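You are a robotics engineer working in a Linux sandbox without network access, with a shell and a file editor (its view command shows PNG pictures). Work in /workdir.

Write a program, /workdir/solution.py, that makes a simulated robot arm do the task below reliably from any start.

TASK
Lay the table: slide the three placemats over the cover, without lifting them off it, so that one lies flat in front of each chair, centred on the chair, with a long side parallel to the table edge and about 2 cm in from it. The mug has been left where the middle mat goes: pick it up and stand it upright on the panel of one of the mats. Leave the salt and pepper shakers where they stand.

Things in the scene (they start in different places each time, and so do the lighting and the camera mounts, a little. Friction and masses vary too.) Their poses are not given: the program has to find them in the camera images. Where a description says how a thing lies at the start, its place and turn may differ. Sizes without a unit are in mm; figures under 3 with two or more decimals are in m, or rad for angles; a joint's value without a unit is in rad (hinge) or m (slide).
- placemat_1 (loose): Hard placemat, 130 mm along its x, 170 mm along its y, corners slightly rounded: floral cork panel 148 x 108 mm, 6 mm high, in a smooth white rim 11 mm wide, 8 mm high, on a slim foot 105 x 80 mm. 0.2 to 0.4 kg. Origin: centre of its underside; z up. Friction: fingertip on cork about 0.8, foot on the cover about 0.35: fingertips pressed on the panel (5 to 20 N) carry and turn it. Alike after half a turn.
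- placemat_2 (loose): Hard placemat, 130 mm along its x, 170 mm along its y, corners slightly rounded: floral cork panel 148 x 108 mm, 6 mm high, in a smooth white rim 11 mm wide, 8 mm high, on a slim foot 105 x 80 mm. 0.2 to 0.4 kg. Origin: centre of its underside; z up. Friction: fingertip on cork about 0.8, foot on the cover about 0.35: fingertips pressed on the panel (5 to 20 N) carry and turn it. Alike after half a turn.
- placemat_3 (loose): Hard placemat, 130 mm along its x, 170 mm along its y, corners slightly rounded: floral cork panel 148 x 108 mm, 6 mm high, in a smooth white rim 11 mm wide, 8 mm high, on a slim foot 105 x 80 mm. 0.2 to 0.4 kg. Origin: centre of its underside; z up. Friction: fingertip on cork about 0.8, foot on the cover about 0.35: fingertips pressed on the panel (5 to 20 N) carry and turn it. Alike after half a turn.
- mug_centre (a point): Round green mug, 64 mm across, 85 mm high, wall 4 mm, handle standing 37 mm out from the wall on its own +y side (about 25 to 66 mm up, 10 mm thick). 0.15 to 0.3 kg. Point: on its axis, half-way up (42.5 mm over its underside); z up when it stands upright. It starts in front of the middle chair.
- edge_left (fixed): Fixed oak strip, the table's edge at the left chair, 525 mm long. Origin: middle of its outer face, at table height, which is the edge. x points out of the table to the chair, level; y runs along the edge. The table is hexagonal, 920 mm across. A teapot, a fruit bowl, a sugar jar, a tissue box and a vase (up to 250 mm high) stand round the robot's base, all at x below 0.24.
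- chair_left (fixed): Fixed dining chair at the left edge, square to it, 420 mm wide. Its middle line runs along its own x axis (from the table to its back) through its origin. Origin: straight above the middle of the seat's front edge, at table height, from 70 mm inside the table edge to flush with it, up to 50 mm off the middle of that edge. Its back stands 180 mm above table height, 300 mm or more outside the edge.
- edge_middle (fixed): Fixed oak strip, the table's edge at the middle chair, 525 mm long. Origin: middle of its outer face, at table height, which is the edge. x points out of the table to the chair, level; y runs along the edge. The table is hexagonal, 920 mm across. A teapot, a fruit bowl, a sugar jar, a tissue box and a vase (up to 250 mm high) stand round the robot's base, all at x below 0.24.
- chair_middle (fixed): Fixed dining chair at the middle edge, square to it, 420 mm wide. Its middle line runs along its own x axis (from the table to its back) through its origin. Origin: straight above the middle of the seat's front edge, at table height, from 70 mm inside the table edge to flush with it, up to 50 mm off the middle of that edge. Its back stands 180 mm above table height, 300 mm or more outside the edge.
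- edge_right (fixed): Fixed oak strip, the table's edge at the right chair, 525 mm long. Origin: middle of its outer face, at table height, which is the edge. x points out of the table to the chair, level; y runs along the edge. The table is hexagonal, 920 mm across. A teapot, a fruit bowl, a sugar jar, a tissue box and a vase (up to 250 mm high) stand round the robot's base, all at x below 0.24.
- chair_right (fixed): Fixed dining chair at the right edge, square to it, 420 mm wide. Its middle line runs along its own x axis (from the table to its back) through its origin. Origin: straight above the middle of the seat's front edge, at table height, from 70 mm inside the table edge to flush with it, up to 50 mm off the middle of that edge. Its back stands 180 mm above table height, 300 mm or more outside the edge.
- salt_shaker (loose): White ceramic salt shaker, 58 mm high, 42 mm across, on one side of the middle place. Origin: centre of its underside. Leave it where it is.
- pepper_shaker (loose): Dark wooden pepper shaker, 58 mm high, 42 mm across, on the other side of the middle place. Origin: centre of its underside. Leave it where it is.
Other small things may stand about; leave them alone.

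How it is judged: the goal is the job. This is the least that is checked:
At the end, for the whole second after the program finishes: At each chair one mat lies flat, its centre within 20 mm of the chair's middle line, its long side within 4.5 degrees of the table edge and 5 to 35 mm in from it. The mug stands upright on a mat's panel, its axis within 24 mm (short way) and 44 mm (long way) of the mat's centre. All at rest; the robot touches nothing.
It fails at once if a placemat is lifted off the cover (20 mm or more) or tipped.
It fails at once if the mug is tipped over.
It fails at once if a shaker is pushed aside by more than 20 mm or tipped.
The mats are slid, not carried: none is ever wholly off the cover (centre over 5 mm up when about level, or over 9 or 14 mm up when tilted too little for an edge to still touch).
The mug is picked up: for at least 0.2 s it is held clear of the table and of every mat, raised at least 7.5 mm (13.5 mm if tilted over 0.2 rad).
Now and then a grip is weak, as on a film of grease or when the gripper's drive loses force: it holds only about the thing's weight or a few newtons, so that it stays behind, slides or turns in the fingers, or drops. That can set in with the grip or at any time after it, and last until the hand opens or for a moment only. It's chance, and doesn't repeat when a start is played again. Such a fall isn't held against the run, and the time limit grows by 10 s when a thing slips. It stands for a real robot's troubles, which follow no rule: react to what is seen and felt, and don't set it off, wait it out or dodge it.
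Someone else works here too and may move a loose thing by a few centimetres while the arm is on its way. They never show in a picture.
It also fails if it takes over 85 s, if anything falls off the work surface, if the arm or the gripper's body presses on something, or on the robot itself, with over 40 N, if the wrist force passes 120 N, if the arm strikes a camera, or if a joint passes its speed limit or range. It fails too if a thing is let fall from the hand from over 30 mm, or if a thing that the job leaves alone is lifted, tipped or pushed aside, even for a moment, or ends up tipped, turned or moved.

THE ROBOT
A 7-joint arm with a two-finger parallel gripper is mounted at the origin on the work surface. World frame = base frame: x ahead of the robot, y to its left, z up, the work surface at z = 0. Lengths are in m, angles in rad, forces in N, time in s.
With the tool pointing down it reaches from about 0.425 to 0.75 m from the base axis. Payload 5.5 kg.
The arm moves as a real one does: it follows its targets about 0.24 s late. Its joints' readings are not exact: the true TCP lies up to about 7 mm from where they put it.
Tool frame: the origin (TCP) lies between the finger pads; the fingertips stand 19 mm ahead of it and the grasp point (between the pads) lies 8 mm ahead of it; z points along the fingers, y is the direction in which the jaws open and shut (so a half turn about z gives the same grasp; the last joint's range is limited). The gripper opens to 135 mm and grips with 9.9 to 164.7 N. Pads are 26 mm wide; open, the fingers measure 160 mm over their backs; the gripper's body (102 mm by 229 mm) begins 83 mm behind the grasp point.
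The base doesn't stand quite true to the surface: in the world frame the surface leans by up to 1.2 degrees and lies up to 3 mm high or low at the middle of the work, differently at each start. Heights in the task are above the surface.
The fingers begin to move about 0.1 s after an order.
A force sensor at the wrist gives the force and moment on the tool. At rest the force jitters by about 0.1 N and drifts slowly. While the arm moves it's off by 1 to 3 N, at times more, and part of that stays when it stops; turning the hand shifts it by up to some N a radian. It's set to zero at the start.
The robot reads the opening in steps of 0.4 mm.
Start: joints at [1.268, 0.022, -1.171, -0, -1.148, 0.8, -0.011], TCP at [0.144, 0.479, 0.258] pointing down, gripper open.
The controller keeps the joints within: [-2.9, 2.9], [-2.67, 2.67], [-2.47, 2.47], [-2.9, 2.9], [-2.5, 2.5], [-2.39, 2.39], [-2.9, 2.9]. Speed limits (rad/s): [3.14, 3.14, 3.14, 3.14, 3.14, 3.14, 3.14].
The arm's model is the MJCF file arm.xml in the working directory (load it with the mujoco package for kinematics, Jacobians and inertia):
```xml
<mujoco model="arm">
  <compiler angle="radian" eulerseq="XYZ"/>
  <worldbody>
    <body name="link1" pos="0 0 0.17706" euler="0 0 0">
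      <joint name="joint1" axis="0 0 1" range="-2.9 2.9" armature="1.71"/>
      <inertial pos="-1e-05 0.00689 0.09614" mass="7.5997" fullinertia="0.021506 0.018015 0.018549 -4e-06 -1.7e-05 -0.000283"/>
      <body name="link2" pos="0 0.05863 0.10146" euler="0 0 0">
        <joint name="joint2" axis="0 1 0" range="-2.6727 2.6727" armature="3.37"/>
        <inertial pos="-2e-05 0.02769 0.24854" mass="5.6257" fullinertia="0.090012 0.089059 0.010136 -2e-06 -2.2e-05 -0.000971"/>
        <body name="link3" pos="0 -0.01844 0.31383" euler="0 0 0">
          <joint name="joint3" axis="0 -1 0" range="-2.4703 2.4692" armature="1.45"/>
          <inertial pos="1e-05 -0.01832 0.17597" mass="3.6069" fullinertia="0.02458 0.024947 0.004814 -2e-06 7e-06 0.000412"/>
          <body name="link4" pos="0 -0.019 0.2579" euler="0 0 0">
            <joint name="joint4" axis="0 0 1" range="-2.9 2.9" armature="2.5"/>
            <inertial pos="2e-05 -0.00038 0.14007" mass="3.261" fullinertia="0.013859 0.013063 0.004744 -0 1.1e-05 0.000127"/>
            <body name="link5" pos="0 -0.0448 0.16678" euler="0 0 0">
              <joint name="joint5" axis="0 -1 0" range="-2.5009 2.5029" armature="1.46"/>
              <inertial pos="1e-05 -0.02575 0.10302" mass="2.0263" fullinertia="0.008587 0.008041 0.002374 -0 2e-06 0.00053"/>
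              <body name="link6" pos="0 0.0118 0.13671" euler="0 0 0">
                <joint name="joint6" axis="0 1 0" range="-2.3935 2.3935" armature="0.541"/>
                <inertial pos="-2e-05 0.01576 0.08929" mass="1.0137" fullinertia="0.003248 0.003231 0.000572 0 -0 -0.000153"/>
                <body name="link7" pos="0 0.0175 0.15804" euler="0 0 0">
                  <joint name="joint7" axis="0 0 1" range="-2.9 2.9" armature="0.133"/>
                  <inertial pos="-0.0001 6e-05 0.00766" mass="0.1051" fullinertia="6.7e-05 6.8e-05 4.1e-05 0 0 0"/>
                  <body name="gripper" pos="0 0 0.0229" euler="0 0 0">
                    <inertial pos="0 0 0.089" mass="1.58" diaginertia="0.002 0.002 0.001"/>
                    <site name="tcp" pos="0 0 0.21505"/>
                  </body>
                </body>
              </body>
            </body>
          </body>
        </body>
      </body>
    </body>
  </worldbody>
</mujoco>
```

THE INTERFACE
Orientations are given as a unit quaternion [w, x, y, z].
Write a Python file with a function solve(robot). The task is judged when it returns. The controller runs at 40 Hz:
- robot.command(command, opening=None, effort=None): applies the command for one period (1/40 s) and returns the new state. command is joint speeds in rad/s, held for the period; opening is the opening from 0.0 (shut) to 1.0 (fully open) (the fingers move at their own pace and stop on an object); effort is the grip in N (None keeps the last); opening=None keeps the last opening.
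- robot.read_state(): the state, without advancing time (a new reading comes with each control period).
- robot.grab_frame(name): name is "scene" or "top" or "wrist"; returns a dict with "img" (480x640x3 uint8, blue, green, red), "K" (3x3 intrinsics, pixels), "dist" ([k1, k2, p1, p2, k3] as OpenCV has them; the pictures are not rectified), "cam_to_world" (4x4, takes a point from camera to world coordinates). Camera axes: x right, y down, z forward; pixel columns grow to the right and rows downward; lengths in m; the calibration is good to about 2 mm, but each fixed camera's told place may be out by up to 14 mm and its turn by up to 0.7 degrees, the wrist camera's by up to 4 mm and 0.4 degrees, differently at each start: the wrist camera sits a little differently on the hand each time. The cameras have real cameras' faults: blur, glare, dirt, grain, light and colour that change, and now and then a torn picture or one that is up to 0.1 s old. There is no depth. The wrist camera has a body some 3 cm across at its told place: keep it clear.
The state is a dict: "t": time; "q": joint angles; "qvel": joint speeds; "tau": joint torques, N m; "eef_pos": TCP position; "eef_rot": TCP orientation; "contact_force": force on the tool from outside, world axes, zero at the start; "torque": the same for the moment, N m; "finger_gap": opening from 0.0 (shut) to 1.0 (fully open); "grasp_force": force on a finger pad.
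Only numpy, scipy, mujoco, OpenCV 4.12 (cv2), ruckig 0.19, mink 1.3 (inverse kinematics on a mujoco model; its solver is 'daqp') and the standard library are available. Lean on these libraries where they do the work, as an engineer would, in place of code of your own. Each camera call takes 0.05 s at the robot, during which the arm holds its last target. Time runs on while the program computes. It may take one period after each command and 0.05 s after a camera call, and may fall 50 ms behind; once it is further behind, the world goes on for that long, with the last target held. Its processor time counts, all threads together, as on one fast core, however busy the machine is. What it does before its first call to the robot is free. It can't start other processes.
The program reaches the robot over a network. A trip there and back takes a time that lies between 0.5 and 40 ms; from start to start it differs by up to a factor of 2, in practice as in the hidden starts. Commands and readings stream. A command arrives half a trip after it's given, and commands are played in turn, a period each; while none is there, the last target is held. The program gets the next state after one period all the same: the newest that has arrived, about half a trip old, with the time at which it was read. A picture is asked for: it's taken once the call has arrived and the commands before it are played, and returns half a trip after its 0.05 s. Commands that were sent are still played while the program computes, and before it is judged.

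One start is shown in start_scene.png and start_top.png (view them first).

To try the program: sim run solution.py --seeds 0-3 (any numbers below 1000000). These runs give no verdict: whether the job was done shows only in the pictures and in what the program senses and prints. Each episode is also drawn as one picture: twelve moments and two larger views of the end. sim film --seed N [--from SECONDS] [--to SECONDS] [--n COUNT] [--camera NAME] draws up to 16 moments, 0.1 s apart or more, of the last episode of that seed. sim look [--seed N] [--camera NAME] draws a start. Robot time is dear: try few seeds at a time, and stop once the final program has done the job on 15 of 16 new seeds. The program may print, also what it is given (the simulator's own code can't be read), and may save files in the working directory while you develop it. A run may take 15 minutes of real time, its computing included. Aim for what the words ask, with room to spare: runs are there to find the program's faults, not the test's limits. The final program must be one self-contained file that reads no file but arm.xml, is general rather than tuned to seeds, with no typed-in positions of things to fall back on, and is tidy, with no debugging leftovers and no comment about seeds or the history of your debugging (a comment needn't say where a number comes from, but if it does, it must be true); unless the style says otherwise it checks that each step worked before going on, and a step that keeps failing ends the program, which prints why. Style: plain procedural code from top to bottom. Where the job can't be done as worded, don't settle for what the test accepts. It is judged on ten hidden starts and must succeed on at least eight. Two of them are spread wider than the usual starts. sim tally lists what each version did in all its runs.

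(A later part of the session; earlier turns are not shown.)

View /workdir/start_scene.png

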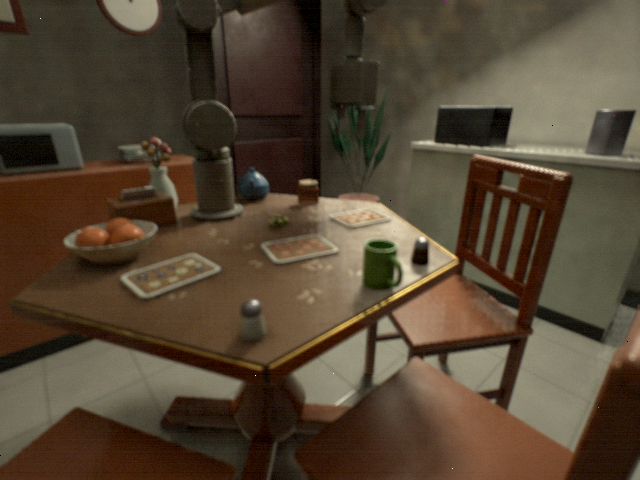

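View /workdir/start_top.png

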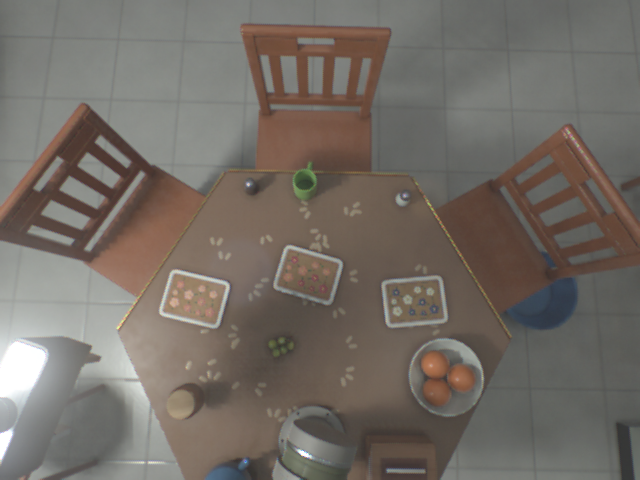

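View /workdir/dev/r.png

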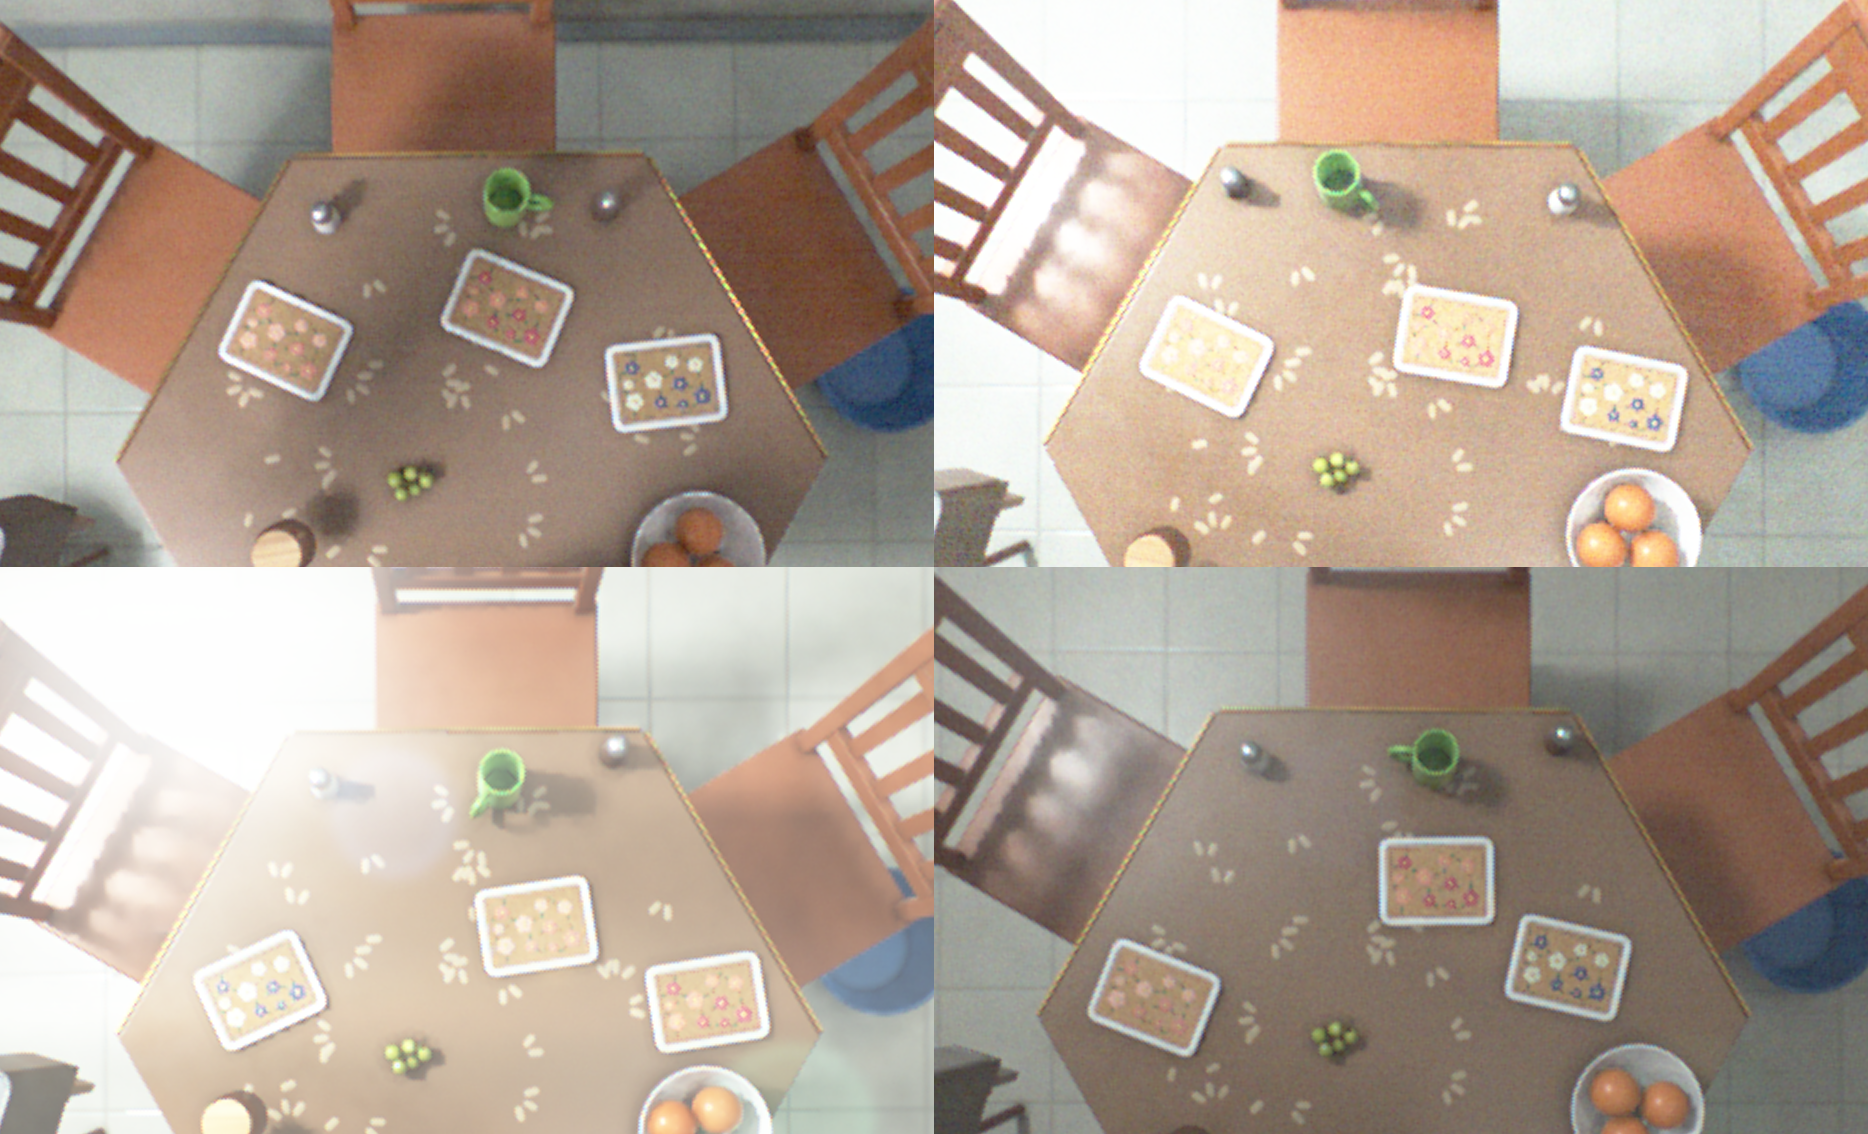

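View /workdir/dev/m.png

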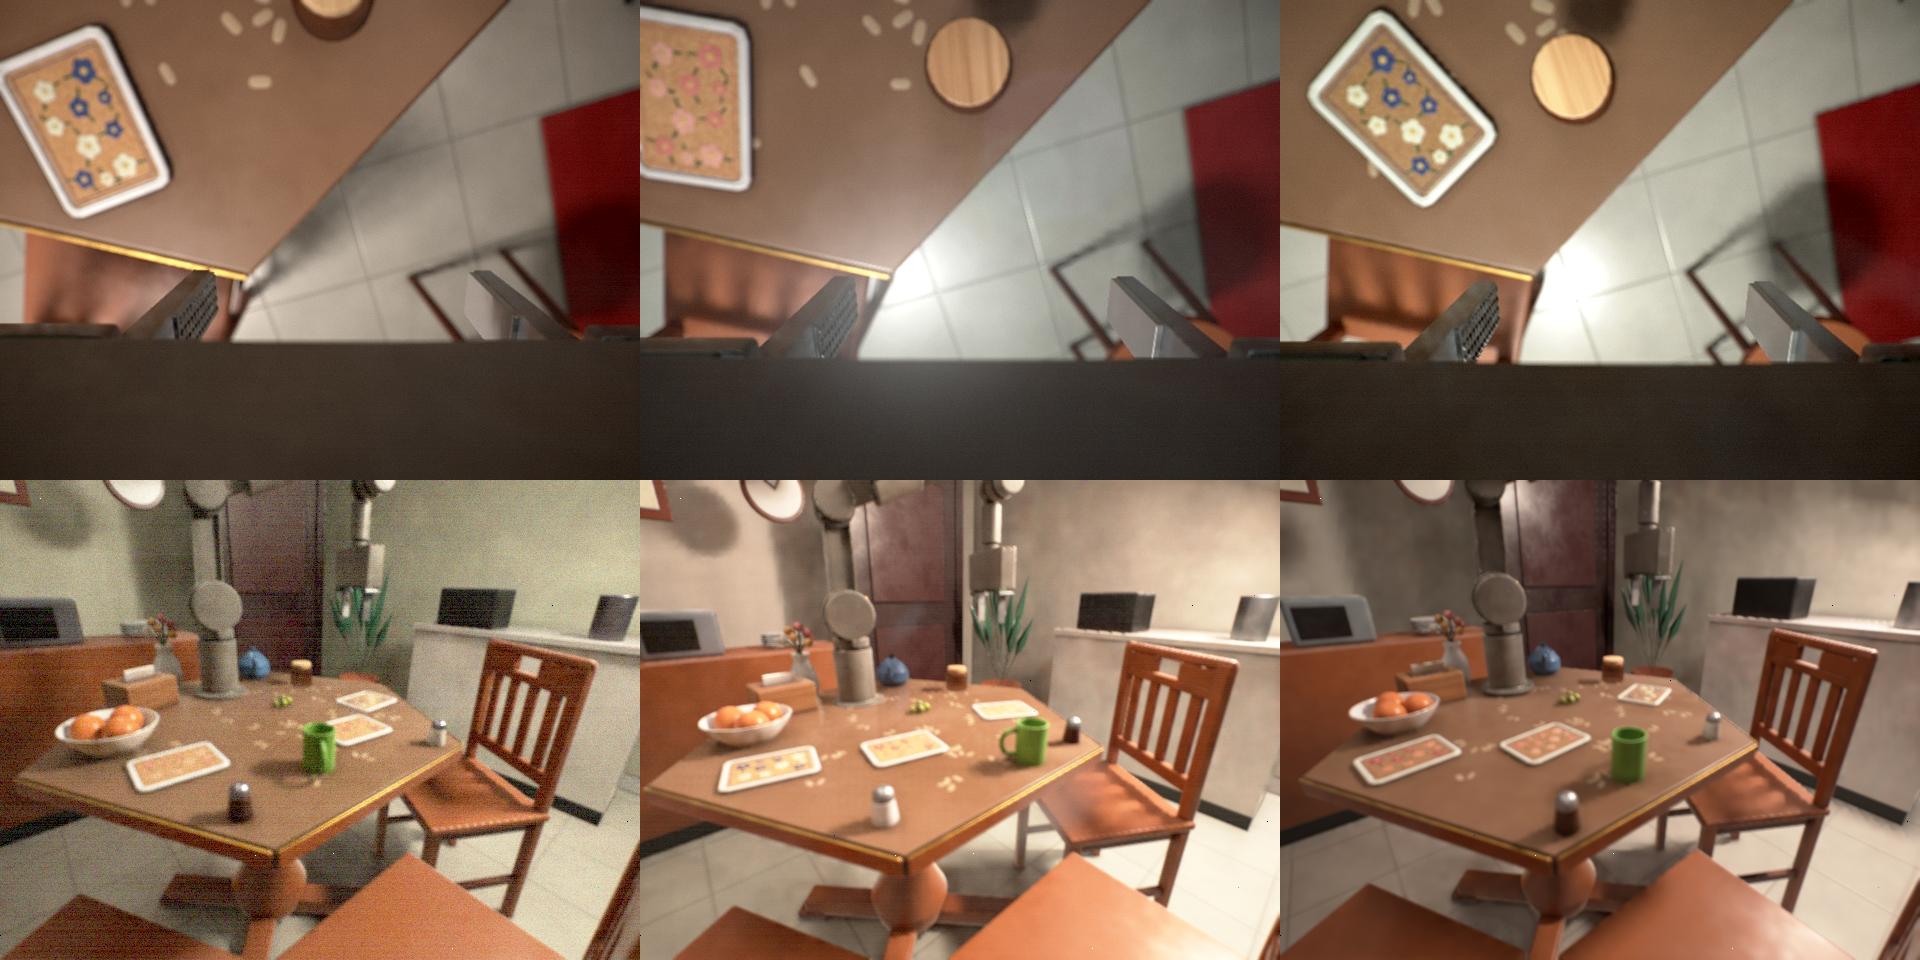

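```bash
cd /workdir; cat > dev/p_head.py <<'E'
"""Lay the table: slide three placemats to the chairs and stand the mug on one of them."""
from types import SimpleNamespace

import cv2
import mink
import mujoco
import numpy as np
import ruckig
from scipy.optimize import least_squares
from scipy.spatial.transform import Rotation

cv2.setNumThreads(1)

# Sizes in m. A pose on the table is (x, y, yaw).
MAT_HALF = np.array([0.065, 0.085])
RIM_WIDTH, RIM_TOP, PANEL_TOP = 0.011, 0.008, 0.006
APOTHEM, STRIP_LENGTH, STRIP_WIDTH = 0.460, 0.525, 0.006
EDGE_TURNS = np.radians([60.0, 0.0, -60.0])
EDGE_GAP = 0.020
CHAIR_WIDTH = 0.420
MUG_RADIUS, MUG_HEIGHT, HANDLE_REACH = 0.032, 0.085, 0.069
SHAKER_RADIUS = 0.021
FINGERTIP, FULL_OPENING = 0.019, 0.135
DT = 1 / 40


class Failure(Exception):
    pass


# ---------------------------------------------------------------- plane geometry

def unit(angle):
    return np.array([np.cos(angle), np.sin(angle)])


def turn(angle):
    return np.array([unit(angle), unit(angle + np.pi / 2)]).T


def wrap(angle, period=2 * np.pi):
    return (angle + period / 2) % period - period / 2


def placed(points, pose):
    return points @ turn(pose[2]).T + pose[:2]


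def local(points, pose):
    return (points - pose[:2]) @ turn(pose[2])


def box(half):
    return half * np.array([[1, 1], [-1, 1], [-1, -1], [1, -1]])


def stations(corners, count, trim):
    """Points along an anticlockwise polyline, clear of its corners, with their outward normals."""
    points, normals = [], []
    for a, b in zip(corners[:-1], corners[1:]):
        along = (b - a) / np.linalg.norm(b - a)
        points.append(np.linspace(a + trim * along, b - trim * along, count))
        normals.append(np.tile([along[1], -along[0]], (count, 1)))
    return np.vstack(points), np.vstack(normals)


RIM_LINE = box(MAT_HALF - RIM_WIDTH / 2)[[0, 1, 2, 3, 0]]
STRIP_LINE = np.array([unit(a) for a in np.radians([-90, -30, 30, 90])]) * (APOTHEM - STRIP_WIDTH / 2) / np.cos(np.pi / 6)

E
cat > dev/p_vis.py <<'E'
# ---------------------------------------------------------------- pictures

def eye(frame):
    return frame["cam_to_world"][:3, 3]


def project(frame, xy, z):
    """Pixels of the points xy (..., 2) at height z."""
    pose = frame["cam_to_world"]
    points = np.concatenate([xy, np.broadcast_to(z, xy.shape[:-1])[..., None]], -1)
    points = ((points - pose[:3, 3]) @ pose[:3, :3]).astype(np.float32)
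    x, y = points[..., 0] / points[..., 2], points[..., 1] / points[..., 2]
    k1, k2, p1, p2, k3 = (float(k) for k in frame["dist"])
    r2 = np.minimum(x * x + y * y, 1.5)
    radial = 1 + r2 * (k1 + r2 * (k2 + r2 * k3))
    K = frame["K"]
    u = K[0, 0] * (x * radial + 2 * p1 * x * y + p2 * (r2 + 2 * x * x)) + K[0, 2]
    v = K[1, 1] * (y * radial + 2 * p2 * x * y + p1 * (r2 + 2 * y * y)) + K[1, 2]
    return np.stack([u, v], -1).astype(np.float32)


def sample(frame, xy, z):
    """Colours at a 2-D array of points at height z."""
    return cv2.remap(frame["img"], project(frame, xy, z), None, cv2.INTER_LINEAR, borderMode=cv2.BORDER_REPLICATE)


def grid(low, high, step):
    """Points of a level map: x grows with the column, y with the row."""
    return np.stack(np.meshgrid(np.arange(low[0], high[0], step), np.arange(low[1], high[1], step)), -1)


def draw(canvas, points, origin, step, value, thickness=None):
    """Draw a polyline, or fill its hull, on a map."""
    pixels = np.round((points - origin) / step * 16).astype(np.int32)
    if thickness is None:
        cv2.fillConvexPoly(canvas, cv2.convexHull(pixels), value, shift=4)
    else:
        cv2.polylines(canvas, [pixels], False, value, thickness, shift=4)


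def blur(image, sigma):
    return cv2.GaussianBlur(image, (0, 0), sigma)


def whiteness(colours):
    return colours.min(-1)


def yellowness(colours):
    return colours[..., 1] - colours[..., 0]


def match_line(feature, points, line, yaws):
    """How well a bright polyline fits with its origin at each point of a map, and at which yaw."""
    step = points[0, 1, 0] - points[0, 0, 0]
    ridges = blur(feature, 0.8) - blur(feature, 2.5)
    ridges /= np.sqrt(blur(ridges ** 2, 5) + 0.1 * np.mean(ridges ** 2))
    half = int(np.linalg.norm(line, axis=1).max() / step) + 2
    scores = []
    for yaw in yaws:
        kernel = np.zeros((2 * half + 1,) * 2, np.float32)
        draw(kernel, line @ turn(yaw).T, -half * step, step, 1, 1)
        scores.append(cv2.filter2D(ridges, -1, kernel / kernel.sum(), borderType=cv2.BORDER_CONSTANT))
    return np.max(scores, 0), yaws[np.argmax(scores, 0)]


def fit_line(frame, pose, z, model, feature, width, reaches):
    """Refine the pose of a bright band at height z. Returns pose, apparent scale and which stations agree."""
    points, normals = model
    fit = np.array([*pose, 1.0])
    band = int(round(width * 1000)) | 1
    for reach in reaches:
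        across = np.arange(-reach - 2 * band, reach + 2 * band + 1) * 0.001
        centres, out = placed(points * fit[3], fit), normals @ turn(fit[2]).T
        lines = centres[:, None] + across[:, None] * out[:, None]
        slide = out[:, None, ::-1] * [-0.003, 0.003]
        profile = np.mean([feature(sample(frame, lines + k * slide, z)) for k in (-1, 0, 1)], 0)
        profile = cv2.blur(profile, (band, 1))
        ridge = (profile[:, band:-band] - (profile[:, :-2 * band] + profile[:, 2 * band:]) / 2)[:, band:-band]
        strength = ridge.max(1)
        weight = np.clip(strength / max(np.percentile(strength, 70), 1e-3), 0, 1)
        seen = centres + across[2 * band:-2 * band][ridge.argmax(1), None] * out

        def misses(p):
            return np.sum((seen - placed(points * p[3], p)) * out, 1)

        fit = least_squares(lambda p: np.append(weight * misses(p), 0.02 * (p[3] - 1)), fit,
                            loss="cauchy", f_scale=0.0015, x_scale=[1, 1, 10, 10], max_nfev=12).x
    return fit[:3], fit[3], (np.abs(misses(fit)) < 0.003) & (weight > 0.15)


def true_place(frame, xy, z, scale):
    """Where a thing of known size is that shows at xy on height z, magnified by scale."""
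    return eye(frame) + (np.array([*xy, z]) - eye(frame)) / scale


# ---------------------------------------------------------------- finding things

def fit_table(frame, pose, reaches):
    pose, scale, agree = fit_line(frame, pose, 0.0, stations(STRIP_LINE, 40, 0.02), yellowness, STRIP_WIDTH, reaches)
    return pose, scale, agree.reshape(3, -1).sum(1)


def find_table(frame):
    """Pose of the hexagon's centre, x towards the middle edge, and its apparent scale."""
    points = grid((-0.1, -0.7), (1.0, 0.7), 0.004)
    score, yaw = match_line(yellowness(sample(frame, points, 0.0)), points, STRIP_LINE, np.radians(np.arange(-9, 10, 1.5)))
    best = np.unravel_index(score.argmax(), score.shape)
    return fit_table(frame, [*points[best], yaw[best]], (20, 10, 5))


def find_chair(frame, table, scale, edge_turn):
    """Offset of the chair's middle line along its edge, from the seat's two sides, and their contrast."""
    edge = np.array([*(table[:2] + scale * APOTHEM * unit(table[2] + edge_turn)), table[2] + edge_turn])
    points = grid((0.015, -0.3), (0.115, 0.3), 0.001)[:, ::4]
    colours = np.log(sample(frame, placed(points, edge), 0.0) + 10)
    slope = cv2.Sobel(blur(colours, 1.5), -1, 0, 1, ksize=1)
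    seat = np.median(2 * (slope[..., 2] - slope[..., 1]), 1)
    seat += 0.5 * np.sign(blur(seat, 2).ravel()) * np.linalg.norm(np.median(slope, 1), axis=1)
    along = points[:, 0, 1]
    widths = along[None] - along[:, None]
    contrast = np.sqrt(np.maximum(seat, 0)[:, None] * np.maximum(-seat, 0)[None])
    # The seat lies below the table top, so from above it looks narrower than it is.
    contrast[(widths < 0.74 * CHAIR_WIDTH) | (widths > 0.85 * CHAIR_WIDTH)] = 0
    first, last = np.unravel_index(contrast.argmax(), contrast.shape)
    camera = local(eye(frame)[:2], edge)[1]
    middle = camera + ((along[first] + along[last]) / 2 - camera) * CHAIR_WIDTH / widths[first, last]
    return middle / scale, contrast[first, last], widths[first, last]


def find_mats(frame, low, high, count, floor=0.0):
    """Up to count mats with their centres between low and high, best first, as (pose, scale)."""
    step = 0.004
    points = grid(np.asarray(low) - 0.11, np.asarray(high) + 0.11, step)
    feature = whiteness(sample(frame, points, floor + RIM_TOP))
    score, yaw = match_line(feature, points, RIM_LINE, np.radians(np.arange(-90, 90, 5)))
    score[np.any((points < low) | (points > high), -1)] = -1
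    mats = []
    for _ in range(count + 2):
        best = np.unravel_index(score.argmax(), score.shape)
        pose, scale, agree = fit_line(frame, [*points[best], yaw[best]], floor + RIM_TOP,
                                      stations(RIM_LINE, 14, 0.014), whiteness, RIM_WIDTH, (10, 5))
        good = agree.mean() > 0.6 and abs(scale - 1) < 0.08
        if good:
            mats.append((pose, scale, agree.mean(), score[best]))
        if len(mats) == count:
            break
        score[np.linalg.norm(points - points[best], axis=-1) < (0.12 if good else 0.03)] = -1
    return mats


def find_mug(frame, low, high, floor=0.0):
    """Pose of the upright mug, yaw being the handle's direction, and how well its outline fits."""
    step, middle = 0.0015, floor + MUG_HEIGHT / 2
    points = grid(low, high, step)
    colours = np.log(blur(sample(frame, points, middle), 1.0) + 10)
    green = colours[..., 1] - 0.7 * colours[..., 2] - 0.3 * colours[..., 0]
    core = cv2.erode(blur(green, 2), np.ones((15, 15)))
    seed = np.unravel_index(core.argmax(), core.shape)
    window = tuple(slice(max(i - 90, 0), i + 90) for i in seed)
    centre, points, green = points[seed], points[window], green[window]
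    level = (np.median(green) + np.median(green[np.linalg.norm(points - centre, axis=-1) < 0.025])) / 2
    mask = (green > level).astype(np.uint8)
    parts = cv2.findContours(mask, cv2.RETR_EXTERNAL, cv2.CHAIN_APPROX_SIMPLE)[0]
    if not parts:
        return None, 0.0
    mask = cv2.drawContours(np.zeros_like(mask), [max(parts, key=cv2.contourArea)], 0, 1, -1)
    body = cv2.morphologyEx(mask, cv2.MORPH_OPEN, cv2.getStructuringElement(cv2.MORPH_ELLIPSE, (31, 31))) > 0
    if not body.any():
        return None, 0.0

    def outline(xy, heights):
        camera = eye(frame)
        shown = [camera[:2] + (xy - camera[:2]) * (camera[2] - middle) / (camera[2] - floor - h) for h in heights]
        canvas = np.zeros_like(mask)
        draw(canvas, np.vstack(shown), points[0, 0], step, 1)
        return canvas > 0

    ring = MUG_RADIUS * unit(np.linspace(0, 2 * np.pi, 32, endpoint=False)).T
    centre = points[body].mean(0)
    for _ in range(3):
        model = outline(centre + ring, (0, MUG_HEIGHT))
        centre = centre + points[body].mean(0) - points[model].mean(0)
    handle = box(np.array([HANDLE_REACH - MUG_RADIUS, 0.010]) / 2) + [(HANDLE_REACH + MUG_RADIUS) / 2, 0]
    votes = np.where(body | model, 0, mask - 0.4)
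    yaws = np.radians(np.arange(-180, 180, 5))
    yaw = max(yaws, key=lambda a: votes[outline(placed(handle, [*centre, a]), (0.025, 0.066))].sum())
    return np.array([*centre, yaw]), (body & model).sum() / (body | model).sum()

E
cat > dev/t1.py <<'E'
import pickle,time,glob
exec(open('dev/p_head.py').read()+open('dev/p_vis.py').read())
np.set_printoptions(precision=3,suppress=True,linewidth=200)
out=[]
for i in range(16):
    d=pickle.load(open(f'dev/c{i}.pkl','rb'))
    f=dict(d['top'][0]); f['img']=np.mean([x['img'] for x in d['top']],0).astype(np.float32)
    t0=time.time(); tb,sc,ag=find_table(f); t1=time.time()
    ch=[find_chair(f,tb,sc,a) for a in EDGE_TURNS]; t2=time.time()
    mats=find_mats(f,(0.2,-0.5),(0.75,0.5),3); t3=time.time()
    mug,q=find_mug(f,(0.25,-0.55),(0.8,0.55)); t4=time.time()
    print(i,tb,round(sc,3),ag,np.array(ch).ravel(),np.diff([t0,t1,t2,t3,t4]))
    for m in mats: print('    ',local(m[0][:2],tb),np.degrees(m[0][2]).round(),np.array(m[1:]))
    print('    mug',mug,q)
    P=grid((0.15,-0.65),(0.9,0.65),0.002); im=sample(f,P,0).astype(np.uint8); o=P[0,0]
    draw(im,placed(STRIP_LINE*sc,tb),o,.002,(255,0,0),1)
    for m in mats: draw(im,placed(RIM_LINE*m[1],m[0]),o,.002,(0,0,255),1)
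    for a,c in zip(EDGE_TURNS,ch): draw(im,placed(np.array([[.3,c[0]],[.6,c[0]]]),[*tb[:2],tb[2]+a]),o,.002,(0,255,255),1)
    draw(im,placed(np.array([[0,0],[.069,0]]),mug),o,.002,(255,0,255),1)
    out.append(im.transpose(1,0,2)[::-1,::-1])
cv2.imwrite('dev/m.png',np.vstack([np.hstack(out[i:i+3]) for i in range(1,16,3)]))
E
OMP_NUM_THREADS=1 python dev/t1.py
```

View /workdir/dev/m.png

```text
0 [ 0.266  0.006 -0.01 ] 1.022 [40 37 37] [-0.01   0.257  0.336  0.033  0.26   0.335  0.012  0.295  0.335] [0.099 0.009 0.129 0.023]
     [ 0.126 -0.205] 18.0 [0.998 1.    1.895]
     [0.129 0.34 ] -25.0 [1.008 1.    1.883]
     [0.193 0.127] 18.0 [1.005 1.    1.856]
    mug [ 0.671 -0.046  2.618] 0.9022123893805309
1 [0.248 0.02  0.001] 1.013 [35 36 37] [ 0.012  0.24   0.335 -0.017  0.235  0.329  0.013  0.307  0.334] [0.091 0.008 0.123 0.02 ]
     [0.139 0.189] -9.0 [0.99  1.    1.951]
     [ 0.093 -0.284] -19.0 [0.987 1.    1.874]
     [ 0.174 -0.047] 13.0 [0.988 1.    1.744]
    mug [ 0.575 -0.034 -1.484] 0.8415697674418605
2 [ 0.264 -0.009 -0.001] 1.014 [40 39 36] [ 0.019  0.241  0.336 -0.041  0.252  0.339 -0.006  0.274  0.338] [0.093 0.009 0.129 0.02 ]
     [0.103 0.308] -11.0 [0.996 1.    1.947]
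     [0.298 0.061] -26.0 [1.002 1.    1.938]
     [ 0.135 -0.151] -4.0 [0.998 1.    1.87 ]
    mug [ 0.601 -0.114  0.   ] 0.8861340679522498
3 [ 0.249  0.005 -0.006] 1.011 [40 37 35] [-0.026  0.279  0.331  0.006  0.271  0.333  0.005  0.272  0.335] [0.094 0.008 0.126 0.018]
     [ 0.106 -0.275] 24.0 [0.992 1.    2.041]
     [0.019 0.327] 10.0 [0.99  1.    1.896]
     [0.309 0.115] -4.0 [0.987 1.    1.886]
    mug [ 0.602 -0.116 -3.142] 0.8672237697307336
4 [ 0.26   0.005 -0.014] 1.008 [40 40 38] [-0.007  0.199  0.334 -0.038  0.267  0.331 -0.011  0.239  0.333] [0.094 0.008 0.123 0.02 ]
     [0.11  0.318] 2.0 [0.993 1.    1.809]
     [0.239 0.118] -6.0 [0.986 1.    1.744]
     [ 0.147 -0.283] -4.0 [0.978 1.    1.67 ]
    mug [ 0.586 -0.071 -0.611] 0.8831908831908832
5 [ 0.273  0.006 -0.004] 1.022 [40 37 40] [ 0.012  0.311  0.339  0.014  0.276  0.337 -0.023  0.267  0.337] [0.095 0.008 0.123 0.019]
     [0.068 0.282] 24.0 [1.007 1.    2.015]
     [ 0.111 -0.276] -8.0 [0.998 1.    1.964]
     [ 0.266 -0.073] -4.0 [1.004 1.    1.95 ]
    mug [ 0.682 -0.055  2.007] 0.9009556907037359
6 [ 0.256 -0.006  0.009] 1.019 [40 40 39] [-0.004  0.259  0.336  0.047  0.292  0.338  0.001  0.293  0.338] [0.091 0.007 0.129 0.023]
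     [0.186 0.275] -25.0 [1.    1.    2.022]
     [ 0.232 -0.056] -23.0 [0.999 1.    1.841]
     [ 0.117 -0.292] 7.0 [1.003 1.    1.825]
    mug [ 0.643 -0.057 -1.745] 0.9144460028050491
7 [ 0.259 -0.006 -0.003] 1.021 [40 40 39] [ 0.02   0.274  0.335  0.033  0.258  0.337 -0.01   0.28   0.337] [0.096 0.009 0.127 0.019]
     [0.07 0.32] -13.0 [1.    1.    2.025]
     [ 0.169 -0.09 ] -17.0 [1.003 1.    1.911]
     [ 0.046 -0.375] 21.0 [1.005 1.    1.819]
    mug [ 0.582 -0.053  2.007] 0.9175662414131501
8 [ 0.263 -0.001  0.002] 1.011 [40 40 34] [ 0.003  0.264  0.336 -0.016  0.24   0.336 -0.019  0.309  0.333] [0.095 0.008 0.128 0.021]
     [ 0.143 -0.286] 26.0 [0.99  1.    2.055]
     [0.061 0.342] -12.0 [1.001 1.    1.919]
     [ 0.253 -0.088] -15.0 [0.996 1.    1.823]
    mug [ 0.57   0.07  -1.745] 0.8680555555555556
9 [ 0.272  0.006 -0.002] 1.017 [39 35 36] [-0.028  0.273  0.332  0.014  0.17   0.327  0.024  0.239  0.338] [0.089 0.008 0.123 0.018]
     [ 0.174 -0.086] -10.0 [0.999 1.    1.876]
     [ 0.081 -0.338] -11.0 [1.004 1.    1.756]
     [0.143 0.284] -26.0 [0.994 1.    1.718]
    mug [ 0.674  0.093 -2.269] 0.7362539114886008
10 [ 0.246 -0.002  0.007] 1.012 [40 35 33] [ 0.021  0.061  0.331 -0.04   0.115  0.333 -0.036  0.169  0.337] [0.086 0.007 0.116 0.02 ]
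     [ 0.05  -0.357] 9.0 [0.997 1.    1.966]
     [ 0.165 -0.102] 9.0 [0.994 1.    1.866]
     [0.072 0.311] 25.0 [0.99  1.    1.755]
    mug [ 0.621 -0.049  2.443] 0.926950998185118
11 [ 0.264  0.01  -0.006] 1.01 [40 35 34] [ 0.02   0.294  0.332 -0.017  0.275  0.336  0.002  0.361  0.335] [0.091 0.007 0.117 0.019]
     [ 0.19  -0.066] -21.0 [0.994 1.    1.946]
     [0.048 0.332] -2.0 [0.988 1.    1.935]
     [ 0.089 -0.286] 8.0 [0.994 1.    1.791]
    mug [ 0.665 -0.076 -0.96 ] 0.7627927146574154
12 [ 0.257  0.006 -0.007] 1.016 [40 39 40] [-0.026  0.238  0.336  0.004  0.222  0.334  0.018  0.284  0.334] [0.084 0.007 0.116 0.019]
     [ 0.235 -0.093] -19.0 [0.99  1.    1.893]
     [ 0.092 -0.274] 4.0 [0.989 1.    1.884]
     [0.13  0.318] -15.0 [1.003 1.    1.864]
    mug [0.648 0.04  0.524] 0.7755868544600939
13 [ 0.271  0.011 -0.003] 1.023 [40 40 40] [-0.015  0.217  0.339 -0.039  0.187  0.338 -0.001  0.216  0.339] [0.085 0.007 0.118 0.017]
     [ 0.208 -0.063] 1.0 [0.998 1.    2.082]
     [ 0.08  -0.259] -13.0 [1.    1.    1.962]
     [0.034 0.357] -22.0 [1.007 1.    1.94 ]
    mug [ 0.655 -0.048  1.484] 0.8432260987766198
14 [0.258 0.01  0.011] 1.016 [40 39 40] [-0.027  0.299  0.333  0.01   0.243  0.336  0.018  0.241  0.338] [0.087 0.007 0.119 0.018]
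     [0.265 0.054] -14.0 [0.997 1.    2.037]
     [ 0.194 -0.199] 8.0 [0.999 1.    1.962]
     [0.134 0.263] -1.0 [0.992 1.    1.942]
    mug [0.657 0.011 2.967] 0.910561797752809
15 [ 0.26   0.009 -0.003] 1.016 [38 40 40] [-0.001  0.268  0.338  0.014  0.291  0.334  0.013  0.295  0.334] [0.096 0.009 0.127 0.019]
     [0.202 0.017] -6.0 [0.994 1.    2.035]
     [ 0.082 -0.319] -9.0 [0.987 1.    1.931]
     [0.081 0.245] 3.0 [1.001 1.    1.923]
    mug [ 0.594 -0.     3.054] 0.7954437588989084
```

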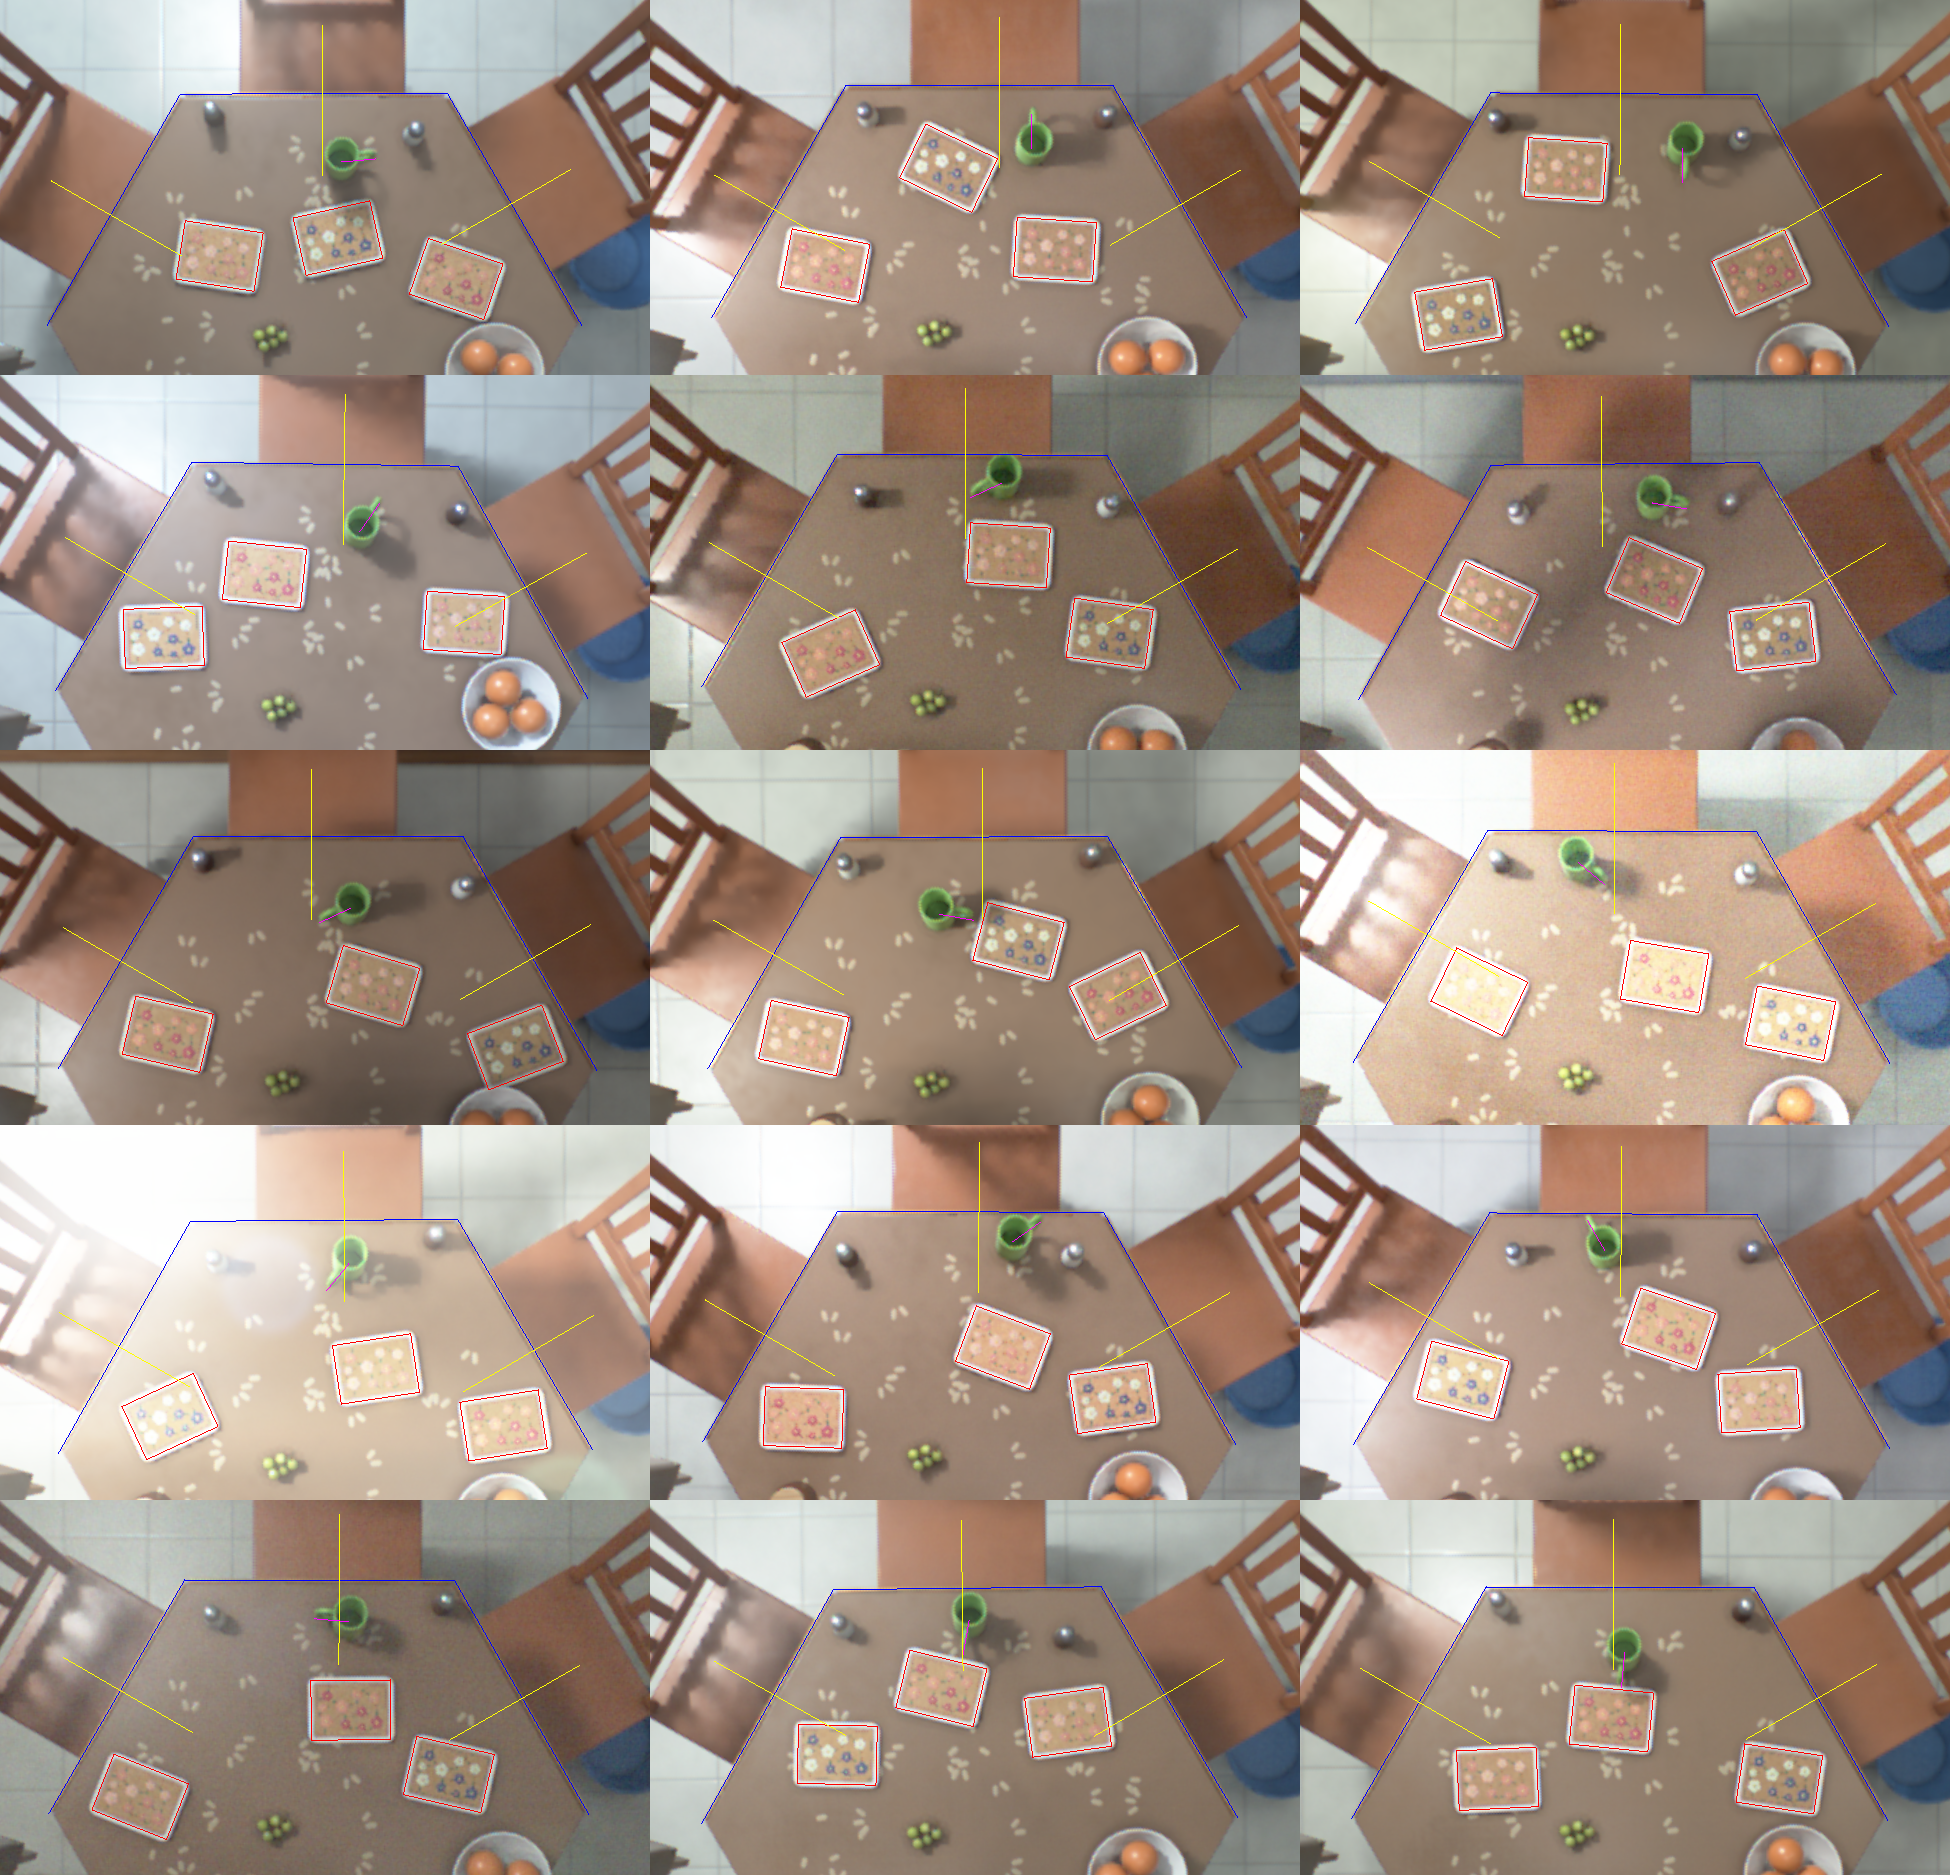

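```bash
cd /workdir; cat > dev/p_arm0.py <<'E'
def hand_rotation(pose):
    """Tool pointing down, camera side facing away from yaw, rolled about the level axis across the jaws."""
    return Rotation.from_euler("ZXY", [pose[3], pose[4], np.pi]).as_matrix()

def connect(robot):
    model = mujoco.MjModel.from_xml_path("arm.xml")
    arm = SimpleNamespace(robot=robot, ik=mink.Configuration(model), log=[])
    arm.tool = mink.FrameTask("tcp", "site", position_cost=1.0, orientation_cost=0.5)
    arm.posture = mink.PostureTask(model, cost=[0, 0, 0, 0, 0, 0.003, 0])
    arm.limits = [mink.ConfigurationLimit(model), mink.VelocityLimit(model, {f"joint{i}": 2.2 for i in range(1, 8)})]
    arm.state = robot.read_state()
    arm.ik.update(arm.state["q"])
    arm.posture.set_target(arm.state["q"])
    tcp = arm.ik.get_transform_frame_to_world("tcp", "site").as_matrix()
    arm.pose = np.array([*tcp[:3, 3], np.arctan2(-tcp[1, 0], -tcp[0, 0]), 0.0])
    return arm

def step(arm, pose, **grip):
    arm.pose = np.array(pose, float)
    arm.tool.set_target(mink.SE3.from_rotation_and_translation(mink.SO3.from_matrix(hand_rotation(pose)), arm.pose[:3]))
    speeds = mink.solve_ik(arm.ik, [arm.tool, arm.posture], DT, "daqp", damping=1e-6, limits=arm.limits)
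    arm.ik.integrate_inplace(speeds, DT)
    arm.state = s = arm.robot.command(speeds, **grip)
    arm.log.append(np.r_[s['t'],arm.pose,s['eef_pos'],s['contact_force'],s['torque'],s['finger_gap'],s['grasp_force'],s['q'],arm.ik.q,s['eef_rot']])

def ramp(distance, speed, acceleration):
    """Fractions of the way, one per period, of a smooth move; the three arguments list its coordinates."""
    distance = np.maximum(np.abs(distance), 1e-4)
    order, path = ruckig.InputParameter(1), ruckig.Trajectory(1)
    order.target_position = [1.0]
    order.max_velocity = [np.min(speed / distance)]
    order.max_acceleration = [np.min(acceleration / distance)]
    order.max_jerk = [8 * order.max_acceleration[0]]
    ruckig.Ruckig(1).calculate(order, path)
    return [path.at_time(min(t, path.duration))[0][0] for t in np.arange(DT, path.duration + DT, DT)]

def move(arm, goal, speed=0.5, **grip):
    def polar(p):
        return np.array([np.hypot(p[0], p[1]), np.arctan2(p[1], p[0]), *p[2:]])
    start = polar(arm.pose)
    change = polar(goal) - start
    per = np.array([1, 2, 1, 3.5, 1])
    for s in ramp(change, speed * per, 2.5 * speed * per):
        p = start + s * change
        step(arm, [*(p[0] * unit(p[1])), *p[2:]], **grip)

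def hold(arm, seconds, **grip):
    for _ in range(round(seconds / DT)):
        step(arm, arm.pose, **grip)

def picture(arm, name, count):
    frames = [arm.robot.grab_frame(name) for _ in range(count)]
    return dict(frames[-1], img=np.mean([f["img"] for f in frames], 0, dtype=np.float32))
E
cat > dev/e1.py <<'E'
import pickle
def solve(robot):
    arm=connect(robot); D={}
    print(arm.pose, hand_rotation(arm.pose), Rotation.from_quat(arm.state['eef_rot'],scalar_first=True).as_matrix())
    f=D['top']=picture(arm,'top',3)
    mats=find_mats(f,(0.2,-0.5),(0.75,0.5),3)
    m=min(mats,key=lambda m:m[0][1])[0]
    move(arm,[.62,0,.3,0,0]); hold(arm,.6); D['high']=picture(arm,'wrist',2); D['high_top']=picture(arm,'top',1)
    move(arm,[.73,.1,.13,0,0]); hold(arm,.6); D['edge']=picture(arm,'wrist',2)
    move(arm,[*m[:2],.15,m[2],0],opening=.09/.135); hold(arm,.6); f=D['hover']=picture(arm,'wrist',2)
    w=find_mats(f,m[:2]-.05,m[:2]+.05,1)[0]; p=true_place(f,w[0][:2],RIM_TOP,w[1]); print(m,w,p)
    move(arm,[*p[:2],p[2]+FINGERTIP+.012,w[0][2],0],speed=.25); hold(arm,.5)
    f0=arm.state['contact_force'][2]
    for i in range(200):
        step(arm,arm.pose-[0,0,.006*DT,0,0])
        if arm.state['contact_force'][2]-f0>4: break
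    hold(arm,.8); D['press']=picture(arm,'wrist',2)
    def reg(dz=0):
        return np.array([0,0,np.clip((arm.state['contact_force'][2]-f0-10)*.00012,-.005,.005)*DT,0,0])
    for i in range(40): step(arm,arm.pose+reg())
    for r in (1,-1,-1,1):
        for i in range(20): step(arm,arm.pose+reg()+[0,0,0,0,r*.015/20])
        for i in range(15): step(arm,arm.pose+reg())
    d=np.array([.04,-.04,0,-1.0,0]); s0=0
    for s in ramp(d,np.array([.08,.08,1,.6,1]),np.array([.2,.2,1,1.5,1])):
        step(arm,arm.pose+reg()+d*(s-s0)); s0=s
    hold(arm,.5); D['press2']=picture(arm,'wrist',2)
    move(arm,arm.pose+[0,0,.13,0,0]); hold(arm,.5); f=D['after']=picture(arm,'wrist',2)
    print(arm.pose,find_mats(f,arm.pose[:2]-.05,arm.pose[:2]+.05,1))
    D['log']=np.array(arm.log); pickle.dump(D,open('dev/e1.pkl','wb'))
E
cat dev/p_head.py dev/p_vis.py dev/p_arm0.py dev/e1.py > dev/x.py
python - <<'E'
import pickle
exec(open('dev/x.py').read())
d=pickle.load(open('dev/c0.pkl','rb'))
R=Rotation.from_quat(d['state']['eef_rot'],scalar_first=True).as_matrix(); print(R)
T=d['wrist'][0]['cam_to_world']; print(R.T@(T[:3,3]-d['state']['eef_pos']), R.T@T[:3,:3])
print(hand_rotation([0,0,0,1.279,0]))
try:
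    import matplotlib; print('mpl')
except Exception as e: print(e)
E
```

```text
[[-2.87655372e-01 -9.57733879e-01 -4.51545725e-04]
 [-9.57733121e-01  2.87655714e-01 -1.20756277e-03]
 [ 1.28641349e-03  8.50983771e-05 -9.99999169e-01]]
[ 0.0845994  -0.00486933 -0.17464613] [[-1.50172464e-04 -9.62726175e-01 -2.70477892e-01]
 [ 9.99998356e-01 -6.33406136e-04  1.69930505e-03]
 [-1.80728781e-03 -2.70477192e-01  9.62724687e-01]]
[[-2.87673082e-01 -9.57728666e-01  3.52297919e-17]
 [-9.57728666e-01  2.87673082e-01  1.17287935e-16]
 [-1.22464680e-16  0.00000000e+00 -1.00000000e+00]]
No module named 'matplotlib'
```

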